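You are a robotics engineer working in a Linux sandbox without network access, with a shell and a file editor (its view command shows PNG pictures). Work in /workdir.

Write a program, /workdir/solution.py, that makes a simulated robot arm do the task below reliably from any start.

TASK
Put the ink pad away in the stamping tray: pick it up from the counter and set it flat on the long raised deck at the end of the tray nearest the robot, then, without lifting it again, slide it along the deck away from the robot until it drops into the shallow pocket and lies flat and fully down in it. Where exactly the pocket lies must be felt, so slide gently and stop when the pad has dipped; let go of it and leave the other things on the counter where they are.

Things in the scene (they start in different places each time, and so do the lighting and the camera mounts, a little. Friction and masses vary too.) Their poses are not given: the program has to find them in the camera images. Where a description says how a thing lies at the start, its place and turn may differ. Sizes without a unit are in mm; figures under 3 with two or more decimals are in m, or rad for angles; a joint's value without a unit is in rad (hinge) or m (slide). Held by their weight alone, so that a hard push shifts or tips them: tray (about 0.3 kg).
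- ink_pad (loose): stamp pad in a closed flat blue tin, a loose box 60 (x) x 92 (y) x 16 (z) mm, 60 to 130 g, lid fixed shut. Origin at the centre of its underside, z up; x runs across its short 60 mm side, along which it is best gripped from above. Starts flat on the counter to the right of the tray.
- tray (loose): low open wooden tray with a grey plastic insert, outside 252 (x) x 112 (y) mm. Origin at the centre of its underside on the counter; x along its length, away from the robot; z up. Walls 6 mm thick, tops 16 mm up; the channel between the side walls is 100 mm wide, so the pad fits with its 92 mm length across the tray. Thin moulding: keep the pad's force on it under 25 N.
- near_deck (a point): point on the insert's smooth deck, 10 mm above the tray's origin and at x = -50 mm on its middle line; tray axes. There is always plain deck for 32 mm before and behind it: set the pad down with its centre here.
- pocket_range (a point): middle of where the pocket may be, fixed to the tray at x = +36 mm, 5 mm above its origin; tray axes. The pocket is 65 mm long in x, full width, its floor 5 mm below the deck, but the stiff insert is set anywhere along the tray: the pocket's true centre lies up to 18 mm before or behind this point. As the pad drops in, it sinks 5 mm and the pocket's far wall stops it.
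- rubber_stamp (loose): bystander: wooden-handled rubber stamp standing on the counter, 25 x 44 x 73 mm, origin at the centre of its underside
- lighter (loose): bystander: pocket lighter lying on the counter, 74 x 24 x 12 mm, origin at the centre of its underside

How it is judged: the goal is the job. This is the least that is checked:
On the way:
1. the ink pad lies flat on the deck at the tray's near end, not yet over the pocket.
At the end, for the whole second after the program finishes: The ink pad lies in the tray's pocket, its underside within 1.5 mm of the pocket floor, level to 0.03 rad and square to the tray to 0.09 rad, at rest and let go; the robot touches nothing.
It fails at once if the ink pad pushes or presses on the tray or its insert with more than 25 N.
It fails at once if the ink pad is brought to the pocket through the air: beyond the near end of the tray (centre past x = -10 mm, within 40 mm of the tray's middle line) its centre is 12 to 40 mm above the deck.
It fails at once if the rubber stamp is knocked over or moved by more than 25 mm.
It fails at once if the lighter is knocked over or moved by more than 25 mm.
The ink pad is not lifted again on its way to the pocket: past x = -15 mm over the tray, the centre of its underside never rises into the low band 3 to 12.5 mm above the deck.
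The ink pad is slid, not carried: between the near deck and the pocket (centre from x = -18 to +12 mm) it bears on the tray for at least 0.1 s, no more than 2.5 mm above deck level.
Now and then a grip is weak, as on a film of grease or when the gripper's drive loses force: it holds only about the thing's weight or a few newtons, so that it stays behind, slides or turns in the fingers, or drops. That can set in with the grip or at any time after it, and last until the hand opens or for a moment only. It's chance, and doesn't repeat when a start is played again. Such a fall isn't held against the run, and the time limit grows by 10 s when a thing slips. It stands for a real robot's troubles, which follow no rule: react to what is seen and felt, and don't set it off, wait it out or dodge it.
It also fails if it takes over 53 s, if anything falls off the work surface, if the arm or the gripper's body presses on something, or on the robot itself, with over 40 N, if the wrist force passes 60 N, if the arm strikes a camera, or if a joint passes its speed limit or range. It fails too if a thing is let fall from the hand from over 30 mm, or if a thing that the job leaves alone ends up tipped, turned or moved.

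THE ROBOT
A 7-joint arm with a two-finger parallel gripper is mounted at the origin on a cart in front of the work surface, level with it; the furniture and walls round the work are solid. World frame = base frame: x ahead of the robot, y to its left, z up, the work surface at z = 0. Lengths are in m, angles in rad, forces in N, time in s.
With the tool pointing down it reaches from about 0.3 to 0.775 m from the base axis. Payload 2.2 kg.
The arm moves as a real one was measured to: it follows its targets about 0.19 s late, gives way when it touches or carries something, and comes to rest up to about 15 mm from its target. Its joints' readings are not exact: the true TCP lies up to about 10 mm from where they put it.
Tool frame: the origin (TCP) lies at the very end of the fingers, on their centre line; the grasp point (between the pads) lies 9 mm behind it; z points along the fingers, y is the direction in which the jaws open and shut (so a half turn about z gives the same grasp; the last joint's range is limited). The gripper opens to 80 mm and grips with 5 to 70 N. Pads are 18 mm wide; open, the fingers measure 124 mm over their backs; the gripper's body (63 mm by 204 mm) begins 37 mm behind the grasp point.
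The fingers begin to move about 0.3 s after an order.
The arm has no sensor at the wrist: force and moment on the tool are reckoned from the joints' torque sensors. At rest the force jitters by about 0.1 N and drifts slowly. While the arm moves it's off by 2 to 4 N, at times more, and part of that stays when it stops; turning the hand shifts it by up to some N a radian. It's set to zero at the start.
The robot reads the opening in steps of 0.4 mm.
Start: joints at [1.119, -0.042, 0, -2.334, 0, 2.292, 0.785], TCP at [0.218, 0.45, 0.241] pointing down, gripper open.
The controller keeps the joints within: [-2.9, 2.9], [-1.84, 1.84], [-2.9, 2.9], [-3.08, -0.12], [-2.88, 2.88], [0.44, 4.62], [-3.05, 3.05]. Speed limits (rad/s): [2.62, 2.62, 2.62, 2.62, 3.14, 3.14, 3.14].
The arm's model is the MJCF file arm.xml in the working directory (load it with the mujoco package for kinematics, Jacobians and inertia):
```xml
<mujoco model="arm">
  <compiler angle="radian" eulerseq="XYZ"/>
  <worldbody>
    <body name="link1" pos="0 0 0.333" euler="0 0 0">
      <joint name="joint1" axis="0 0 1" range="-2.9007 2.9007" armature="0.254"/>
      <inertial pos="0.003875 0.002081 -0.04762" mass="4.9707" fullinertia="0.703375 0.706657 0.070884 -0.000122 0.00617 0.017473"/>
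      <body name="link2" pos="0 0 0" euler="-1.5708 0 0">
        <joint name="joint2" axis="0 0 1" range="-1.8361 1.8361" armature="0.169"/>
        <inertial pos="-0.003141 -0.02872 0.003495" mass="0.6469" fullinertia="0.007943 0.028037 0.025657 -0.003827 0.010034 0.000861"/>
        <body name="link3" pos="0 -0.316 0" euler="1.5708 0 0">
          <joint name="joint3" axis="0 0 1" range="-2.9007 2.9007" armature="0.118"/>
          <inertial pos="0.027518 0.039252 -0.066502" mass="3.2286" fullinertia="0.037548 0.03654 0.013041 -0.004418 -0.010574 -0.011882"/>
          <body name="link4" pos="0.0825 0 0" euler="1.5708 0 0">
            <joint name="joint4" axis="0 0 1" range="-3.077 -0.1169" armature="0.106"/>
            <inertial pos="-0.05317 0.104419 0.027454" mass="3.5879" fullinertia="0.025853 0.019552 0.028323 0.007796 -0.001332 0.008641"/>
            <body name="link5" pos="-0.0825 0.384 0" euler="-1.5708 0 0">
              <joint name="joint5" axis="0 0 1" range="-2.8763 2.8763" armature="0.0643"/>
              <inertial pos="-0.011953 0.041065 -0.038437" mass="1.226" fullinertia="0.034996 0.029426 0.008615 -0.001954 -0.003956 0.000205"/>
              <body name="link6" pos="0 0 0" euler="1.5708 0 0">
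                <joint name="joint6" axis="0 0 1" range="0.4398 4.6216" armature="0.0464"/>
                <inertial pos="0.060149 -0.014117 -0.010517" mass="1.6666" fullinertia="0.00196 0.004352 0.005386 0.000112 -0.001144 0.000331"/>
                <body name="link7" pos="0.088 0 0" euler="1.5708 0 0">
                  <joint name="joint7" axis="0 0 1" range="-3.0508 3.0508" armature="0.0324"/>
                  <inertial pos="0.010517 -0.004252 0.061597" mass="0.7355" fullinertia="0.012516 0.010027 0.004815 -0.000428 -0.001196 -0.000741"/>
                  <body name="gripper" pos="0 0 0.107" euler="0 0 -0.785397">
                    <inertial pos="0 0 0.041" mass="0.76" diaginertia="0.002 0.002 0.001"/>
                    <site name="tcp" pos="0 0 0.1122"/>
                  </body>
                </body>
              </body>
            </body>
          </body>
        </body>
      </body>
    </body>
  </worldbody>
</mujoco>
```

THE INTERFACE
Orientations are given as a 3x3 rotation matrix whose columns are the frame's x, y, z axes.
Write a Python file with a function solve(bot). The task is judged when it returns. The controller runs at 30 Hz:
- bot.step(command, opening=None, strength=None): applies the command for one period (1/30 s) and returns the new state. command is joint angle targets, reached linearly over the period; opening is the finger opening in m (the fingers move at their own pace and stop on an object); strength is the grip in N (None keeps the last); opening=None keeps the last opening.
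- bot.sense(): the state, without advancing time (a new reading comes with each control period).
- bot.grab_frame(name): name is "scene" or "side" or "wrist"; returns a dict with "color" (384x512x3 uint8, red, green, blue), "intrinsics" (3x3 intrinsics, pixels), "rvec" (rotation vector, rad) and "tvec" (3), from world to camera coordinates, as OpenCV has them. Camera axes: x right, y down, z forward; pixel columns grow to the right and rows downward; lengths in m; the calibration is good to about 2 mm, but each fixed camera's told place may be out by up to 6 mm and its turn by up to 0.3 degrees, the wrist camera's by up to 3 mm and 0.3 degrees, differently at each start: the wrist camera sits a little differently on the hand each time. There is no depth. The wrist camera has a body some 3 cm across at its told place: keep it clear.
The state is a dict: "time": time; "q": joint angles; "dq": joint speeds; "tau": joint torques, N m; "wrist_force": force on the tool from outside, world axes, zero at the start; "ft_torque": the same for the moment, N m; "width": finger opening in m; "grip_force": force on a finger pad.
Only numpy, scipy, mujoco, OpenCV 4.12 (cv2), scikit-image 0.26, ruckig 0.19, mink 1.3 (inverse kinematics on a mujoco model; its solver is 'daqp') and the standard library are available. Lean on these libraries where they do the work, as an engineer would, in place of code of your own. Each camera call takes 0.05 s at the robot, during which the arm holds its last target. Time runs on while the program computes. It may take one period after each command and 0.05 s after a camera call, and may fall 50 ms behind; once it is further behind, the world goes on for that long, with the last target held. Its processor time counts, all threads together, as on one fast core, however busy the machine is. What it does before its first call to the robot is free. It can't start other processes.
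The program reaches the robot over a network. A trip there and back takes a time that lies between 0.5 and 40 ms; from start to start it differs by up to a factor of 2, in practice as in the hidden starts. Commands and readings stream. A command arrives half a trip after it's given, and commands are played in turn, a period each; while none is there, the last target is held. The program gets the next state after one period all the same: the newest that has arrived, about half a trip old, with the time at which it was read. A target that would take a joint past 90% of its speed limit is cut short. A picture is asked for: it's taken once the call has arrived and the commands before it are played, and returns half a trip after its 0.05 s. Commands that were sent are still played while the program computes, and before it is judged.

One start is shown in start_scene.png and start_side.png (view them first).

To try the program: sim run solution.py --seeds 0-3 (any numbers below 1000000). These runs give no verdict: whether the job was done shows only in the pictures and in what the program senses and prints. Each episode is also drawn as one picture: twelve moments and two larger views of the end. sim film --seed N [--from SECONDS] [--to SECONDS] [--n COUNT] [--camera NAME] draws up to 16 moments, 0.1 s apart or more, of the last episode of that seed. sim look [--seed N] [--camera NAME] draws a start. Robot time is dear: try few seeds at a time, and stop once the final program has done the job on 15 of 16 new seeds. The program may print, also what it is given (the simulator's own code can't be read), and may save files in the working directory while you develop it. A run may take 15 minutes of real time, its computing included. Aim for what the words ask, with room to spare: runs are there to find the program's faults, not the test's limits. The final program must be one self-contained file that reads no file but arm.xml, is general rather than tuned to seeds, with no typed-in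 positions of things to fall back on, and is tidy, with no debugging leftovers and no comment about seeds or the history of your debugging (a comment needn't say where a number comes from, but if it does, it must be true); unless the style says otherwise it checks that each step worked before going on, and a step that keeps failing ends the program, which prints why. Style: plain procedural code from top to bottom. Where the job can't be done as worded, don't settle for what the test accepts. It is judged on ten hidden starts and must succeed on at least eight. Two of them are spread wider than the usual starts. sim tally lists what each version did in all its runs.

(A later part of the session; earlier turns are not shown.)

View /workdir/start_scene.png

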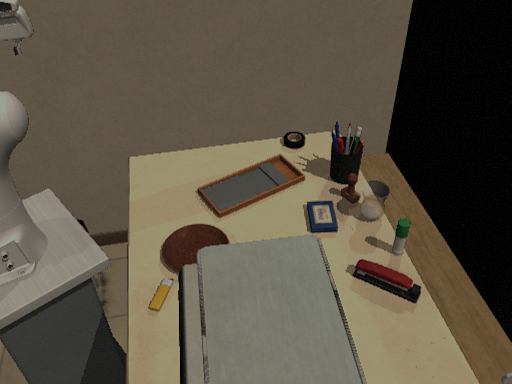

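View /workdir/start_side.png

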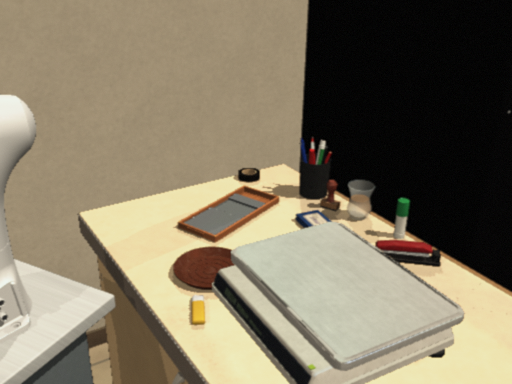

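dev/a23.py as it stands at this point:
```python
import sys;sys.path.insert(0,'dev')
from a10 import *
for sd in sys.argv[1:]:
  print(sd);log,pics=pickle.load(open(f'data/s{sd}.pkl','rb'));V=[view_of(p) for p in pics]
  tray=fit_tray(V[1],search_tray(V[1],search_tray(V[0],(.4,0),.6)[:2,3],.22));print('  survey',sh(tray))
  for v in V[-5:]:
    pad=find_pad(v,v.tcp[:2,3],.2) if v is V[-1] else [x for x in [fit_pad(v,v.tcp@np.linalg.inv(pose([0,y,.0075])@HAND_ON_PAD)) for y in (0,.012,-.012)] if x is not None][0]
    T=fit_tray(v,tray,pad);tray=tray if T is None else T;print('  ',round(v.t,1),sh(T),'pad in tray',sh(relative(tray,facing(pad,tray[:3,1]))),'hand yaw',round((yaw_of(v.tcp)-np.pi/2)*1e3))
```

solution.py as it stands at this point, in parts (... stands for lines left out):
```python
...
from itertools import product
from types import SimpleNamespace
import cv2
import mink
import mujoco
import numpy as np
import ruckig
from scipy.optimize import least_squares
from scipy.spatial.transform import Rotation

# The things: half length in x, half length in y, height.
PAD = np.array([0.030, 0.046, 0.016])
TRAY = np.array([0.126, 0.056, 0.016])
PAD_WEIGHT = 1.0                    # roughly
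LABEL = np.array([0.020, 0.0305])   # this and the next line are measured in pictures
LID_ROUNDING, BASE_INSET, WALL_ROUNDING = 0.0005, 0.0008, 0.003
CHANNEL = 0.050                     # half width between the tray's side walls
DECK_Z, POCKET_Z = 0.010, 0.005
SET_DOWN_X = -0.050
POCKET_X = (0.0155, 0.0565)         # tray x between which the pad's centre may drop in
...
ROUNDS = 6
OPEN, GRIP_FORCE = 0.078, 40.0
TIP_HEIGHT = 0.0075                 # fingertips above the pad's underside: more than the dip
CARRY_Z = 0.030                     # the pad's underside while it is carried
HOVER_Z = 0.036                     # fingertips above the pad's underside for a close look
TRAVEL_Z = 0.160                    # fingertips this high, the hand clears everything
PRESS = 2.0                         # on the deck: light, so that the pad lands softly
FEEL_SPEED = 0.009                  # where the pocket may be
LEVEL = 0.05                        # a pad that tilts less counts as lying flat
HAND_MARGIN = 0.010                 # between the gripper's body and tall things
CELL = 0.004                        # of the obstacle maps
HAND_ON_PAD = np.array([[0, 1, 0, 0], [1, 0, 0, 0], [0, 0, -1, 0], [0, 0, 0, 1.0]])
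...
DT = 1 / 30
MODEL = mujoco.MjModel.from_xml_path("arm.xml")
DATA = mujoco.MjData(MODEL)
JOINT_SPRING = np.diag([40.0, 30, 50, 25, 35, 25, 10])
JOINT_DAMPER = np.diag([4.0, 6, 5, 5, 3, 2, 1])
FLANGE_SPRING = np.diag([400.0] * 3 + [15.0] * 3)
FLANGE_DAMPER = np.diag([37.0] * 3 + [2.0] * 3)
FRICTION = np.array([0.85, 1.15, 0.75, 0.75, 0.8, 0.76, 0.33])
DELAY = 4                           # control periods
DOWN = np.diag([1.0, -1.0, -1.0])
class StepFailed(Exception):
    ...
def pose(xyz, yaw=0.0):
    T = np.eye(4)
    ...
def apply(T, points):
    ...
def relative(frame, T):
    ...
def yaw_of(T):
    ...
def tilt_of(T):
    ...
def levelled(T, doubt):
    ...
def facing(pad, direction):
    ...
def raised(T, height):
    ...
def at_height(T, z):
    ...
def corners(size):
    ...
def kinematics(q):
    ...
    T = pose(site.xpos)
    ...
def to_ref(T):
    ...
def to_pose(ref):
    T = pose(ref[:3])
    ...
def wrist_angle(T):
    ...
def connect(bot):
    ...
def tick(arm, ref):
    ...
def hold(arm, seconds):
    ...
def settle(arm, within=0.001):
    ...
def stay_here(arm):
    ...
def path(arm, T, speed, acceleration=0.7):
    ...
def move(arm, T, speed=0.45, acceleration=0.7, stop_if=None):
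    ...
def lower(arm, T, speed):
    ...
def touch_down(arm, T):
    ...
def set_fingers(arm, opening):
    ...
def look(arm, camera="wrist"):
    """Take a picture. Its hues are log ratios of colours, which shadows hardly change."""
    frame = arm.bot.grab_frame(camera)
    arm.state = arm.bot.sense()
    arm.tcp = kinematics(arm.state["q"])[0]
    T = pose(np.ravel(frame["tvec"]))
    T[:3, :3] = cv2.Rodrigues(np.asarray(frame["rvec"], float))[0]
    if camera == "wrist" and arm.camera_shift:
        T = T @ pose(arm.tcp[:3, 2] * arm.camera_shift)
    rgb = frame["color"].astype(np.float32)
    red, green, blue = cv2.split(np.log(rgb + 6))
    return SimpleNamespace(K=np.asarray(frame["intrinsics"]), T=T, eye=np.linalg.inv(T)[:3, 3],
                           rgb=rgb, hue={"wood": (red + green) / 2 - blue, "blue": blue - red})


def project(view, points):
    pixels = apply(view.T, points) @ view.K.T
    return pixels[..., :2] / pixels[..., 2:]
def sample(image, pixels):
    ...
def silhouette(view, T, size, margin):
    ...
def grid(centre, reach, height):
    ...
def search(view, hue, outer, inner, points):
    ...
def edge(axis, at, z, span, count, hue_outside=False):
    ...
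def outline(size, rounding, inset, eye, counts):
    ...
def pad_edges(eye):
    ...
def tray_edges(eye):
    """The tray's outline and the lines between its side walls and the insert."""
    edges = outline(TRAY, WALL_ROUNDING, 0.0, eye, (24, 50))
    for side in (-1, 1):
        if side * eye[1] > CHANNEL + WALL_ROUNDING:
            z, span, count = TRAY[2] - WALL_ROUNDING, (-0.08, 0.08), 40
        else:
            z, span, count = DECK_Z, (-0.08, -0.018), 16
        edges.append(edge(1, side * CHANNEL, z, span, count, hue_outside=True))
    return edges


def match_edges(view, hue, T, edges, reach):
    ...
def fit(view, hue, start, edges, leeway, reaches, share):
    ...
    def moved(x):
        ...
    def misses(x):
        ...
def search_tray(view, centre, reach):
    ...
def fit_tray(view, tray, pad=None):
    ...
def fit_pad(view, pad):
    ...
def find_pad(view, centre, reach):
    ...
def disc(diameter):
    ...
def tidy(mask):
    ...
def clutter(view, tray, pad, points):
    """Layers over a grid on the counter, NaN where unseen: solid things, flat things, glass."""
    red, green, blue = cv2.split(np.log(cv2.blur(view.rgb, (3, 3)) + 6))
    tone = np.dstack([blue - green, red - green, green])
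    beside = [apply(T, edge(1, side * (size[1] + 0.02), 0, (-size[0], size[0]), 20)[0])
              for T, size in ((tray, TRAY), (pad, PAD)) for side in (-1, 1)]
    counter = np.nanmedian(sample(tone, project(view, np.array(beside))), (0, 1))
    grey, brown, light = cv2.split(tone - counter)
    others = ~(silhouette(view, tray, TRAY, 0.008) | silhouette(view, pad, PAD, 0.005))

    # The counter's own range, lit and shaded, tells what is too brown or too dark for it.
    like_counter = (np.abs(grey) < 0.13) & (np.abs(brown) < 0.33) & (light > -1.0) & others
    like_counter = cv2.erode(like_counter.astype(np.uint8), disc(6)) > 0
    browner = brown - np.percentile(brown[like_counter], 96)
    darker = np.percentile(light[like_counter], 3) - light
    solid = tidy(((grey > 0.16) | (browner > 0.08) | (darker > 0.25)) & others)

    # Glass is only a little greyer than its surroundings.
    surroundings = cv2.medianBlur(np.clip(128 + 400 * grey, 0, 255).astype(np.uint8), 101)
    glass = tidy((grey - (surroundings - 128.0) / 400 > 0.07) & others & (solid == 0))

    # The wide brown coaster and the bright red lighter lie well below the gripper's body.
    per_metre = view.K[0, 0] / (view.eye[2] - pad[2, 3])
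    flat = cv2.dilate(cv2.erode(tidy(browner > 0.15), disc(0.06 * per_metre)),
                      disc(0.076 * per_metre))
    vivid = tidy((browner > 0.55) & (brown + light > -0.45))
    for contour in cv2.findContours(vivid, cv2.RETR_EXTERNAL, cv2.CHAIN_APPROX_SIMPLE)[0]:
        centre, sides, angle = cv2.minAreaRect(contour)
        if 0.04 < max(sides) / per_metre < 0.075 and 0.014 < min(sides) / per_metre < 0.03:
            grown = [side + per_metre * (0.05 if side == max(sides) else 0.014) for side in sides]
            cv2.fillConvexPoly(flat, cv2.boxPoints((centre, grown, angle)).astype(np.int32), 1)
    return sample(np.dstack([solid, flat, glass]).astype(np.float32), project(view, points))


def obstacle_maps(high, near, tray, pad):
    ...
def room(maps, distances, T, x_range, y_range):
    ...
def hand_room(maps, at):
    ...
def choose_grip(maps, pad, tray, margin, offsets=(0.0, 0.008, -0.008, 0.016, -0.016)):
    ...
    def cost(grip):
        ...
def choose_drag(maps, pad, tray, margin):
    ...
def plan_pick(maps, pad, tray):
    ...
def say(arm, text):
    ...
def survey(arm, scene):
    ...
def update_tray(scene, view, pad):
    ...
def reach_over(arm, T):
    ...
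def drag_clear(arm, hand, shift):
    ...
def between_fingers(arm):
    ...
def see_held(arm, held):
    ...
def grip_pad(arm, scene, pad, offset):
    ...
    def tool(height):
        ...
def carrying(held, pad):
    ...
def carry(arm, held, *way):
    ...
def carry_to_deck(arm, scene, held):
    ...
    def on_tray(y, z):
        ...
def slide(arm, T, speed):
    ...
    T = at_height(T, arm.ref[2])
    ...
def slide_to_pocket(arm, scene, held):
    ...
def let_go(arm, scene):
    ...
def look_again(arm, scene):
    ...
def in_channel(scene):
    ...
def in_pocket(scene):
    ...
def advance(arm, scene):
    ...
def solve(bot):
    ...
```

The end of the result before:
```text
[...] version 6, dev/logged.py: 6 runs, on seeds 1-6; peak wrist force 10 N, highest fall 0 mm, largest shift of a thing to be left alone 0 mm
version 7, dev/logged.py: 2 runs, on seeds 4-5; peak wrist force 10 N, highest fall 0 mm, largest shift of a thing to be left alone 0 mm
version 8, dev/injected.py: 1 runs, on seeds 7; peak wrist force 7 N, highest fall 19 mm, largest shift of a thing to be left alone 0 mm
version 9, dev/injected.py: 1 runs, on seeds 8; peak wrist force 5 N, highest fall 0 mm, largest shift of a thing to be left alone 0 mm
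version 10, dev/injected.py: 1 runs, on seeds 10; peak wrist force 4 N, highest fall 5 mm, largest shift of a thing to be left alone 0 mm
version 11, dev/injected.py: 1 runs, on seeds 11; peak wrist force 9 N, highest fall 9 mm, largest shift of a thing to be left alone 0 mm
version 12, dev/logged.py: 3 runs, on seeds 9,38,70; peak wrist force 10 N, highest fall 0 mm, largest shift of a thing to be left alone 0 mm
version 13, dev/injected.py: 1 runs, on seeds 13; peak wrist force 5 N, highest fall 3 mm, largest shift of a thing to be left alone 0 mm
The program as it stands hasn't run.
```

```bash
cd /workdir && cat dev/a10.py dev/rec.py dev/inj.py; python dev/a23.py 9; cat > dev/a24.py <<'E'
import sys;sys.path.insert(0,'dev')
from a10 import *
sd=sys.argv[1]
log,pics=pickle.load(open(f'data/s{sd}.pkl','rb'));V=[view_of(p) for p in pics]
tray=fit_tray(V[1],search_tray(V[1],search_tray(V[0],(.4,0),.6)[:2,3],.22));ims=[]
for v in V[-5:]:
    pad=find_pad(v,v.tcp[:2,3],.2) if v is V[-1] else [x for x in [fit_pad(v,v.tcp@np.linalg.inv(pose([0,y,.0075])@HAND_ON_PAD)) for y in (0,.012,-.012)] if x is not None][0]
    T=fit_tray(v,tray,pad);tray=tray if T is None else T
    im=cv2.resize(v.rgb.astype(np.uint8)[...,::-1],None,fx=1.3,fy=1.3)
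    pts,ax,pix,ac,cl=match_edges(v,'wood',tray,tray_edges,.004)
    for p,q,c in zip(project(v,apply(tray,pts)),pix,cl):
        cv2.circle(im,tuple((p*1.3).astype(int)),2,(0,0,255),-1)
        if c:cv2.circle(im,tuple((q*1.3).astype(int)),1,(0,255,0),-1)
    cv2.putText(im,f'{v.t:.1f}',(5,20),0,.7,(255,255,255),2);ims.append(im)
ims.append(ims[0]*0)
cv2.imwrite('w.png',np.vstack([np.hstack(ims[:3]),np.hstack(ims[3:])]))
E
python dev/a24.py 9
```

View /workdir/w.png

```text
import sys,pickle;sys.path.insert(0,'dev');sys.path.insert(0,'.')
from solution import *
import solution as S
np.set_printoptions(precision=2,suppress=True,linewidth=170)
def view_of(p):
    n,f,s=p
    arm=SimpleNamespace(bot=SimpleNamespace(grab_frame=lambda c:f,sense=lambda:s),camera_shift=None);v=look(arm,n);v.tcp=arm.tcp;v.t=s['time'];return v
def sh(T):return None if T is None else (T[:3,3]*1e3,Rotation.from_matrix(T[:3,:3]).as_euler('xyz')*1e3)
def resid(v,hue,T,edges):
    P,uv,n,_=match_edges(v,hue,T,edges,0.0015);r=((project(v,apply(T,P))-uv)*n).sum(1);o=[]
    for e,N in edges(apply(np.linalg.inv(T),v.eye)):
        k=np.array([(np.abs(e-p).sum(1)<1e-9).any() for p in P]);a=np.argmax(np.abs(N[0]))
        if k.sum()>3:o.append(f"{'xy'[a]}{e[0,a]*1e3:.0f}z{e[0,2]*1e3:.0f}:{np.median(r[k]):.2f}({k.sum()})")
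    return ' '.join(o)
if __name__=='__main__':
  log,pics=pickle.load(open(f'data/s{sys.argv[1]}.pkl','rb'));V=[view_of(p) for p in pics]
  tray=fit_tray(V[1],search_tray(V[1],search_tray(V[0],(.4,0),.6)[:2,3],.22),True);pad=None
  for v in V[1:]:
    print('t',round(v.t,1))
    for h in (False,True):
        T=fit_tray(v,tray,h)
        if T is not None:print('  tray',h,sh(T),resid(v,'wood',T,tray_edges))
    if pad is None or v.tcp[2,3]>.06:pad=find_pad(v,v.tcp[:2,3],.3)
    else:
        T=fit_pad(v,pad);pad=T if T is not None else fit_pad(v,v.tcp@held)
    held=relative(v.tcp,pad)
    print('  pad',sh(pad),resid(v,'blue',pad,pad_edges))

import pickle as _pk, time as _tm, traceback as _tb
class _Rec:
    def __init__(s,b):s.b=b;s.log=[];s.pics=[]
    def sense(s):return s.b.sense()
    def step(s,c,opening=None,strength=None):
        st=s.b.step(c,opening=opening,strength=strength);r=_R[0] if _R else None
        s.log.append((np.array(c),st,None if r is None else (r.ref.copy(),r.plan[0].copy(),r.bias.copy(),getattr(r,'press',None))));return st
    def grab_frame(s,n):
        f=s.b.grab_frame(n);s.pics.append((n,f,s.b.sense()));return f
_R=[];_connect=connect;_solve=solve
def connect(b):
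    _R.append(_connect(b));return _R[0]
def solve(bot):
    b=_Rec(bot)
    try:_solve(b)
    except Exception:print(_tb.format_exc())
    fn='data/r%d.pkl'%(int(b.pics[0][1]['color'].sum())%1000000);_pk.dump((b.log,b.pics),open(fn,'wb'));print('LOG',fn)
    L=[l for l in b.log if l[2][3] and l[1]['grip_force']>0 and l[1]['width']>.05]
    if L:print('raw peak Fz while sliding %.1f'%max(l[1]['wrist_force'][2] for l in L))

# test harness: open the fingers a little at a chosen place, to imitate a lost grip
_T=[None];_ft=fit_tray
def fit_tray(*a,**k):
    r=_ft(*a,**k)
    if r is not None:_T[0]=r
    return r
_st=_Rec.step;_I={'t':None,'done':False}
def _step(s,c,opening=None,strength=None):
    if _R and _T[0] is not None and not _I['done']:
        arm=_R[0];x,y,z=(np.linalg.inv(_T[0])@np.r_[arm.ref[:3],1])[:3]*1e3;now=arm.state['time']
        if _I['t'] is None and opening==0.04 and arm.state['grip_force']>10 and eval(COND):_I['t']=now;print('INJECT at',round(now,1),x,y,z)
        if _I['t'] is not None:
            if opening!=0.04 or now>_I['t']+DUR:_I['done']=True
            else:opening=0.063
    return _st(s,c,opening,strength)
_Rec.step=_step
9
  survey (array([ 475.1 , -129.02,    4.49]), array([ -0.  ,  -0.  , 122.55]))
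   15.5 (array([ 475.89, -121.9 ,    4.49]), array([ -0.  ,   0.  , 129.91])) pad in tray (array([-51.78, -61.58,  31.04]), array([  0.28, -12.57,  -7.48])) hand yaw 125
   16.8 (array([ 476.32, -121.71,    4.49]), array([ -0.  ,   0.  , 166.25])) pad in tray (array([-50.35,   1.78,  30.46]), array([ -3.94,  -9.76, -36.88])) hand yaw 133
   19.3 (array([ 476.89, -120.88,    4.49]), array([ -0.  ,   0.  , 177.38])) pad in tray (array([-49.9 ,   0.17,   8.8 ]), array([  2.57, -11.54, -10.89])) hand yaw 169
   22.4 (array([ 477.1 , -122.44,    4.49]), array([ -0.  ,   0.  , 131.27])) pad in tray (array([7.05, 1.87, 9.18]), array([ 3.59, -7.71, 46.99])) hand yaw 180
   28.8 (array([ 477.55, -123.44,    4.49]), array([ -0.  ,  -0.  , 131.24])) pad in tray (array([43.31,  2.12,  4.81]), array([  1.58, -11.45,  11.34])) hand yaw 148
```

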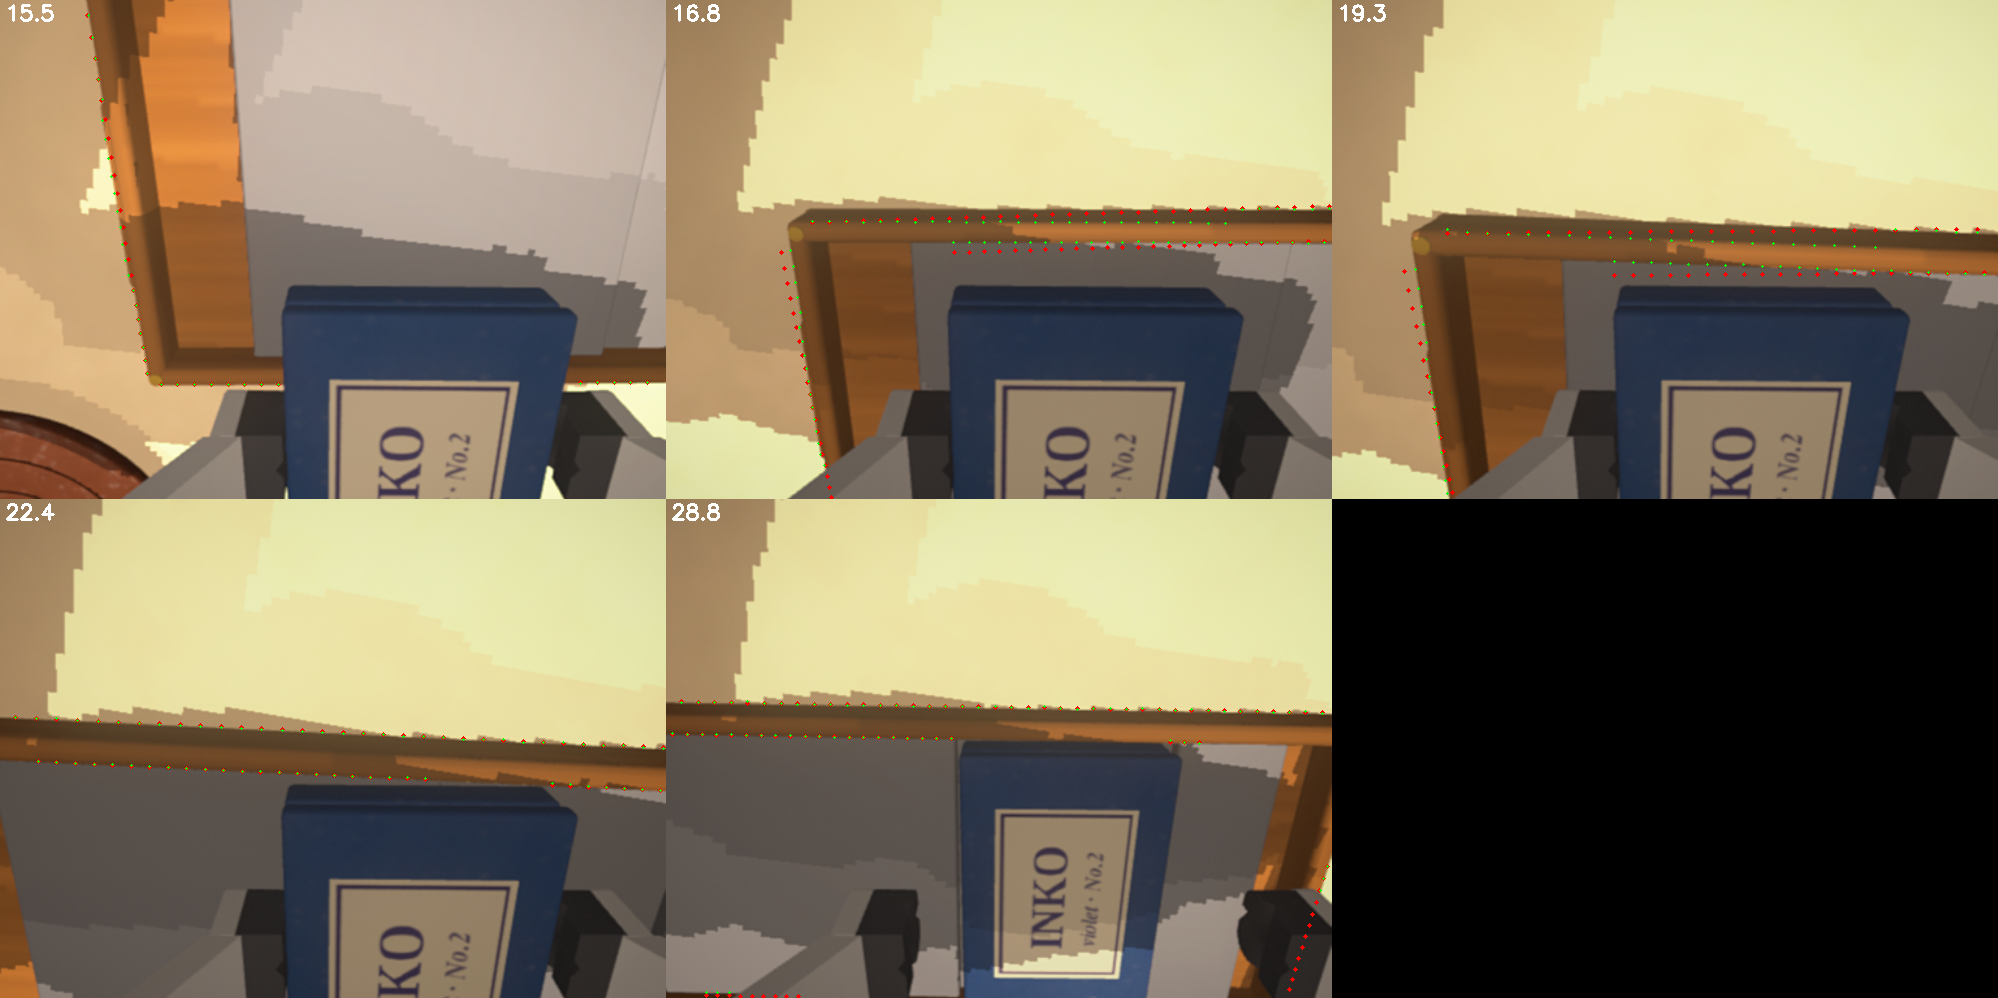

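```bash
cd /workdir && cp solution.py dev/v13.py && python - <<'E'
s=open('solution.py').read()
s=s.replace('''    rgb = frame["color"].astype(np.float32)
    red, green, blue = cv2.split(np.log(rgb + 6))
    return SimpleNamespace(K=np.asarray(frame["intrinsics"]), T=T, eye=np.linalg.inv(T)[:3, 3],
                           rgb=rgb, hue={"wood": (red + green) / 2 - blue, "blue": blue - red})
''','''    rgb = frame["color"].astype(np.float32)
    red, green, blue = cv2.split(np.log(rgb + 6))
    view = SimpleNamespace(K=np.asarray(frame["intrinsics"]), T=T, eye=np.linalg.inv(T)[:3, 3],
                           rgb=rgb, hue={"wood": (red + green) / 2 - blue, "blue": blue - red})
    fingers = FINGERS + [0, arm.state["width"] / 2, 0]
    view.fingers = silhouette(view, arm.tcp @ pose([0, 0, -fingers[2]]), fingers, 0.003)
    view.hue["wood"][view.fingers] = np.nan
    return view
''')
s=s.replace('''PAD_WEIGHT = 1.0 ''','''FINGERS = np.array([0.009, 0.022, 0.046])  # the two of them, shut
PAD_WEIGHT = 1.0 ''')
s=s.replace('''    edges = outline(TRAY, WALL_ROUNDING, 0.0, eye, (24, 50))
    for side in (-1, 1):
''','''    edges = outline(TRAY, WALL_ROUNDING, 0.0, eye, (24, 50))
    if eye[2] < 0.2:  # from close by, a wall's shaded face is hard to tell from the counter
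        edges = [(points, normals) for points, normals in edges if points[0, 2] > 0]
    for side in (-1, 1):
''')
s=s.replace('''    others = ~(silhouette(view, tray, TRAY, 0.008) | silhouette(view, pad, PAD, 0.005))
''','''    others = ~(silhouette(view, tray, TRAY, 0.008) | silhouette(view, pad, PAD, 0.005)
               | view.fingers)
''')
open('solution.py','w').write(s)
t=open('dev/a24.py').read().replace("im=cv2.resize(v.rgb.astype(np.uint8)[...,::-1],None,fx=1.3,fy=1.3)","im=v.rgb.astype(np.uint8)[...,::-1].copy();im[v.fingers,0]=200;im=cv2.resize(im,None,fx=1.3,fy=1.3)")
open('dev/a24.py','w').write(t)
E
python dev/a24.py 9; python dev/a23.py 9 70 38 6 5 4 3 2 1 0 12 21 2>&1 | sed 's/array//g'
cat > dev/a25.py <<'E'
import sys;sys.path.insert(0,'dev')
from a10 import *
for sd in sys.argv[1:]:
  log,pics=pickle.load(open(f'data/s{sd}.pkl','rb'));V=[view_of(p) for p in pics if p[0]=='wrist'];v0=view_of(pics[0])
  tray=fit_tray(V[0],search_tray(V[0],search_tray(v0,(.4,0),.6)[:2,3],.22));pad=find_pad(V[0],tray[:2,3],.48);pad=fit_pad(V[1],pad)
  m=obstacle_maps(V[0],V[1],tray,pad)
  n,l,st,c=cv2.connectedComponentsWithStats((m.tall==0).astype(np.uint8));o=[]
  for i in range(1,n):
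    r,cc=np.nonzero(l==i);P=np.c_[cc*CELL+m.origin[0],r*CELL+m.origin[1],0*r];q=np.abs(apply(np.linalg.inv(tray),P))[:,:2]-TRAY[:2]
    d=np.linalg.norm(np.maximum(q,0),axis=1).min();dp=np.linalg.norm(P[:,:2]-pad[:2,3],axis=1).min()
    if dp<.2 or d<.08:o.append(f'{st[i,4]}c/t{d*1e3:.0f}/p{dp*1e3:.0f}')
  print(sd,*o)
E
python dev/a25.py 0 1 2 3 4 5 6 7 8 9 10 11 12 13 21 38 40 49 70
```

View /workdir/w.png

```text
9
  survey (([ 475.1 , -129.02,    4.49]), ([ -0.  ,  -0.  , 122.55]))
   15.5 None pad in tray (([-49.68, -54.98,  31.04]), ([  0.28, -12.57,  -0.12])) hand yaw 125
   16.8 (([ 476.27, -121.6 ,    4.49]), ([ -0.  ,  -0.  , 128.64])) pad in tray (([-50.34,  -0.22,  30.46]), ([-3.94, -9.76,  0.73])) hand yaw 133
   19.3 (([ 476.52, -121.33,    4.49]), ([ -0. ,   0. , 129.7])) pad in tray (([-49.42,  -1.8 ,   8.8 ]), ([  2.57, -11.54,  36.78])) hand yaw 169
   22.4 None pad in tray (([7.49, 0.71, 9.18]), ([ 3.59, -7.71, 48.57])) hand yaw 180
   28.8 None pad in tray (([44.06, -0.04,  4.81]), ([  1.58, -11.45,  12.88])) hand yaw 148
70
  survey (([ 527.13, -266.1 ,    7.04]), ([  0.  ,   0.  , 219.35]))
   16.4 None pad in tray (([-50.  , -79.71,  30.22]), ([  3.61, -15.64,  -2.41])) hand yaw 221
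   17.7 (([ 528.93, -257.84,    7.04]), ([ -0.  ,   0.  , 228.35])) pad in tray (([-53.81,  -7.5 ,  30.33]), ([  3.75, -17.54,  -8.72])) hand yaw 224
   20.6 (([ 529.71, -257.15,    7.04]), ([ -0.  ,   0.  , 228.93])) pad in tray (([-50.  ,  -1.29,   7.9 ]), ([ -7.45, -15.1 ,   4.68])) hand yaw 238
   23.6 (([ 529.85, -257.77,    7.04]), ([ -0.  ,   0.  , 232.54])) pad in tray (([7.23, 0.25, 8.3 ]), ([ -6.19, -14.39,   0.27])) hand yaw 237
   29.9 (([ 527.91, -258.96,    7.04]), ([ -0.  ,   0.  , 236.09])) pad in tray (([44.64,  0.51,  3.22]), ([  1.1 , -11.05,  -2.22])) hand yaw 236
38
  survey (([ 553.3 , -190.74,    5.37]), ([-0.  , -0.  , 38.46]))
   25.0 (([ 553.9 , -182.43,    5.37]), ([-0.  , -0.  , 52.12])) pad in tray (([ -52.27, -114.48,   30.6 ]), ([ -7.25,  11.61, -12.09])) hand yaw 39
   26.6 (([ 554.83, -181.96,    5.37]), ([-0.  , -0.  , 49.71])) pad in tray (([-50.82,  -0.49,  30.2 ]), ([-0.15,  0.03,  8.15])) hand yaw 52
   29.2 (([ 555.25, -181.68,    5.37]), ([-0.  ,  0.  , 48.66])) pad in tray (([-49.28,  -1.09,   9.3 ]), ([-7.6 , 10.16, -2.46])) hand yaw 46
   32.3 (([ 555.29, -182.46,    5.37]), ([-0. ,  0. , 50.6])) pad in tray (([7.19, 0.61, 9.53]), ([-10.41,  14.75,   1.18])) hand yaw 52
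   39.5 (([ 555.79, -183.39,    5.37]), ([-0.  ,  0.  , 57.24])) pad in tray (([50.58,  1.39,  5.62]), ([ 10.99, -18.52,   0.74])) hand yaw 51
6
  survey (([ 478.32, -147.12,    5.77]), ([ -0.  ,  -0.  , -98.68]))
   15.9 (([ 479.45, -138.62,    5.77]), ([ -0.  ,   0.  , -88.36])) pad in tray (([ -52.01, -114.81,   27.46]), ([-32.28,  -0.43, -12.43])) hand yaw -105
   17.4 (([ 480.64, -138.41,    5.77]), ([ -0.  ,   0.  , -89.98])) pad in tray (([-50.27,  -0.44,  31.69]), ([0.63, 1.99, 1.07])) hand yaw -92
   19.9 (([ 481.04, -138.16,    5.77]), ([ -0.  ,   0.  , -90.33])) pad in tray (([-48.82,  -0.29,   8.9 ]), ([ 0.26, -6.37,  4.77])) hand yaw -91
   23.0 (([ 480.93, -139.35,    5.77]), ([ -0.  ,   0.  , -88.82])) pad in tray (([7.93, 1.35, 9.38]), ([-3.31,  6.18, -0.43])) hand yaw -94
   30.2 (([ 481.93, -141.16,    5.77]), ([ -0.  ,   0.  , -85.76])) pad in tray (([53.03,  1.3 ,  5.01]), ([  5.47, -11.99,  -4.42])) hand yaw -94
5
  survey (([ 551.9 , -155.63,    2.17]), ([  -0. ,   -0. , -152.1]))
   14.4 (([ 552.23, -147.91,    2.17]), ([  -0.  ,    0.  , -141.44])) pad in tray (([ -50.63, -113.94,   28.51]), ([-9.88,  4.29, -8.76])) hand yaw -150
   15.8 (([ 553.01, -147.55,    2.17]), ([  -0.  ,    0.  , -142.63])) pad in tray (([-51.16,  -1.09,  28.99]), ([-8.71, -2.39,  1.44])) hand yaw -141
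   18.3 (([ 553.3 , -147.33,    2.17]), ([  -0.  ,    0.  , -143.45])) pad in tray (([-49.78,  -0.62,   9.79]), ([-6.63, -2.08,  1.89])) hand yaw -140
   21.4 (([ 553.17, -148.24,    2.17]), ([  -0.  ,    0.  , -141.76])) pad in tray (([6.35, 0.42, 9.74]), ([-7.72, -2.48,  1.33])) hand yaw -140
   25.4 (([ 553.73, -149.47,    2.17]), ([  -0.  ,    0.  , -142.25])) pad in tray (([19.74,  0.84,  4.89]), ([ -0.09, -19.78,   1.61])) hand yaw -140
4
  survey (([ 553.55, -137.68,    1.2 ]), ([  -0.  ,   -0.  , -258.37]))
Traceback (most recent call last):
  File "/workdir/dev/a23.py", line 7, in <module>
    pad=find_pad(v,v.tcp[:2,3],.2) if v is V[-1] else [x for x in [fit_pad(v,v.tcp@np.linalg.inv(pose([0,y,.0075])@HAND_ON_PAD)) for y in (0,.012,-.012)] if x is not None][0]
                                                      ~~~~~~~~~~~~~~~~~~~~~~~~~~~~~~~~~~~~~~~~~~~~~~~~~~~~~~~~~~~~~~~~~~~~~~~~~~~~~~~~~~~~~~~~~~~~~~~~~~~~~~~~~~~~~~~~~~~~~^^^
IndexError: list index out of range
0 1324c/t199/p147 3042c/t27/p216 109c/t57/p187
1 2391c/t164/p111 121c/t200/p176 2520c/t68/p208 130c/t100/p140 130c/t41/p314
2 1035c/t176/p136 118c/t181/p89 990c/t64/p382
3 2187c/t199/p162 2468c/t84/p200 144c/t121/p145 132c/t46/p279
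4 1122c/t261/p141 250c/t258/p187 46c/t230/p146 562c/t93/p160 79c/t121/p88 2c/t119/p112 133c/t29/p280
5 1644c/t231/p200 154c/t124/p173 144c/t32/p270
6 1660c/t209/p102 1431c/t140/p189 118c/t158/p112
7 3173c/t179/p100 1314c/t52/p215 52c/t166/p186 145c/t91/p176 22c/t51/p322
8 2287c/t160/p132 49c/t201/p172 1641c/t56/p183 128c/t86/p112 142c/t46/p286
9 2c/t219/p128 390c/t171/p87 7c/t64/p350 149c/t110/p124 172c/t77/p419 12c/t92/p193
10 2869c/t211/p103 2850c/t71/p163 15c/t304/p174 3c/t308/p132 150c/t180/p117 126c/t112/p140 9c/t66/p221 93c/t39/p320
11 1171c/t112/p165 944c/t215/p197 117c/t204/p158 120c/t105/p104 42c/t75/p266
12 1238c/t157/p72 61c/t223/p114 157c/t76/p142
13 1453c/t151/p88 52c/t195/p113 14c/t8/p211 152c/t84/p139
21 112c/t318/p193 46c/t281/p144 714c/t170/p141 97c/t174/p76 872c/t65/p403
38 3499c/t187/p114 58c/t306/p112 8c/t326/p141 223c/t227/p144 128c/t208/p90 1641c/t75/p174 91c/t127/p93 141c/t37/p325
40 1770c/t203/p133 1732c/t90/p159 74c/t193/p130 124c/t124/p128 2c/t106/p150 3c/t48/p223 99c/t62/p281
49 2502c/t199/p97 146c/t148/p156 120c/t38/p348
70 2532c/t100/p85 2965c/t40/p155 1c/t39/p114 143c/t80/p331
```

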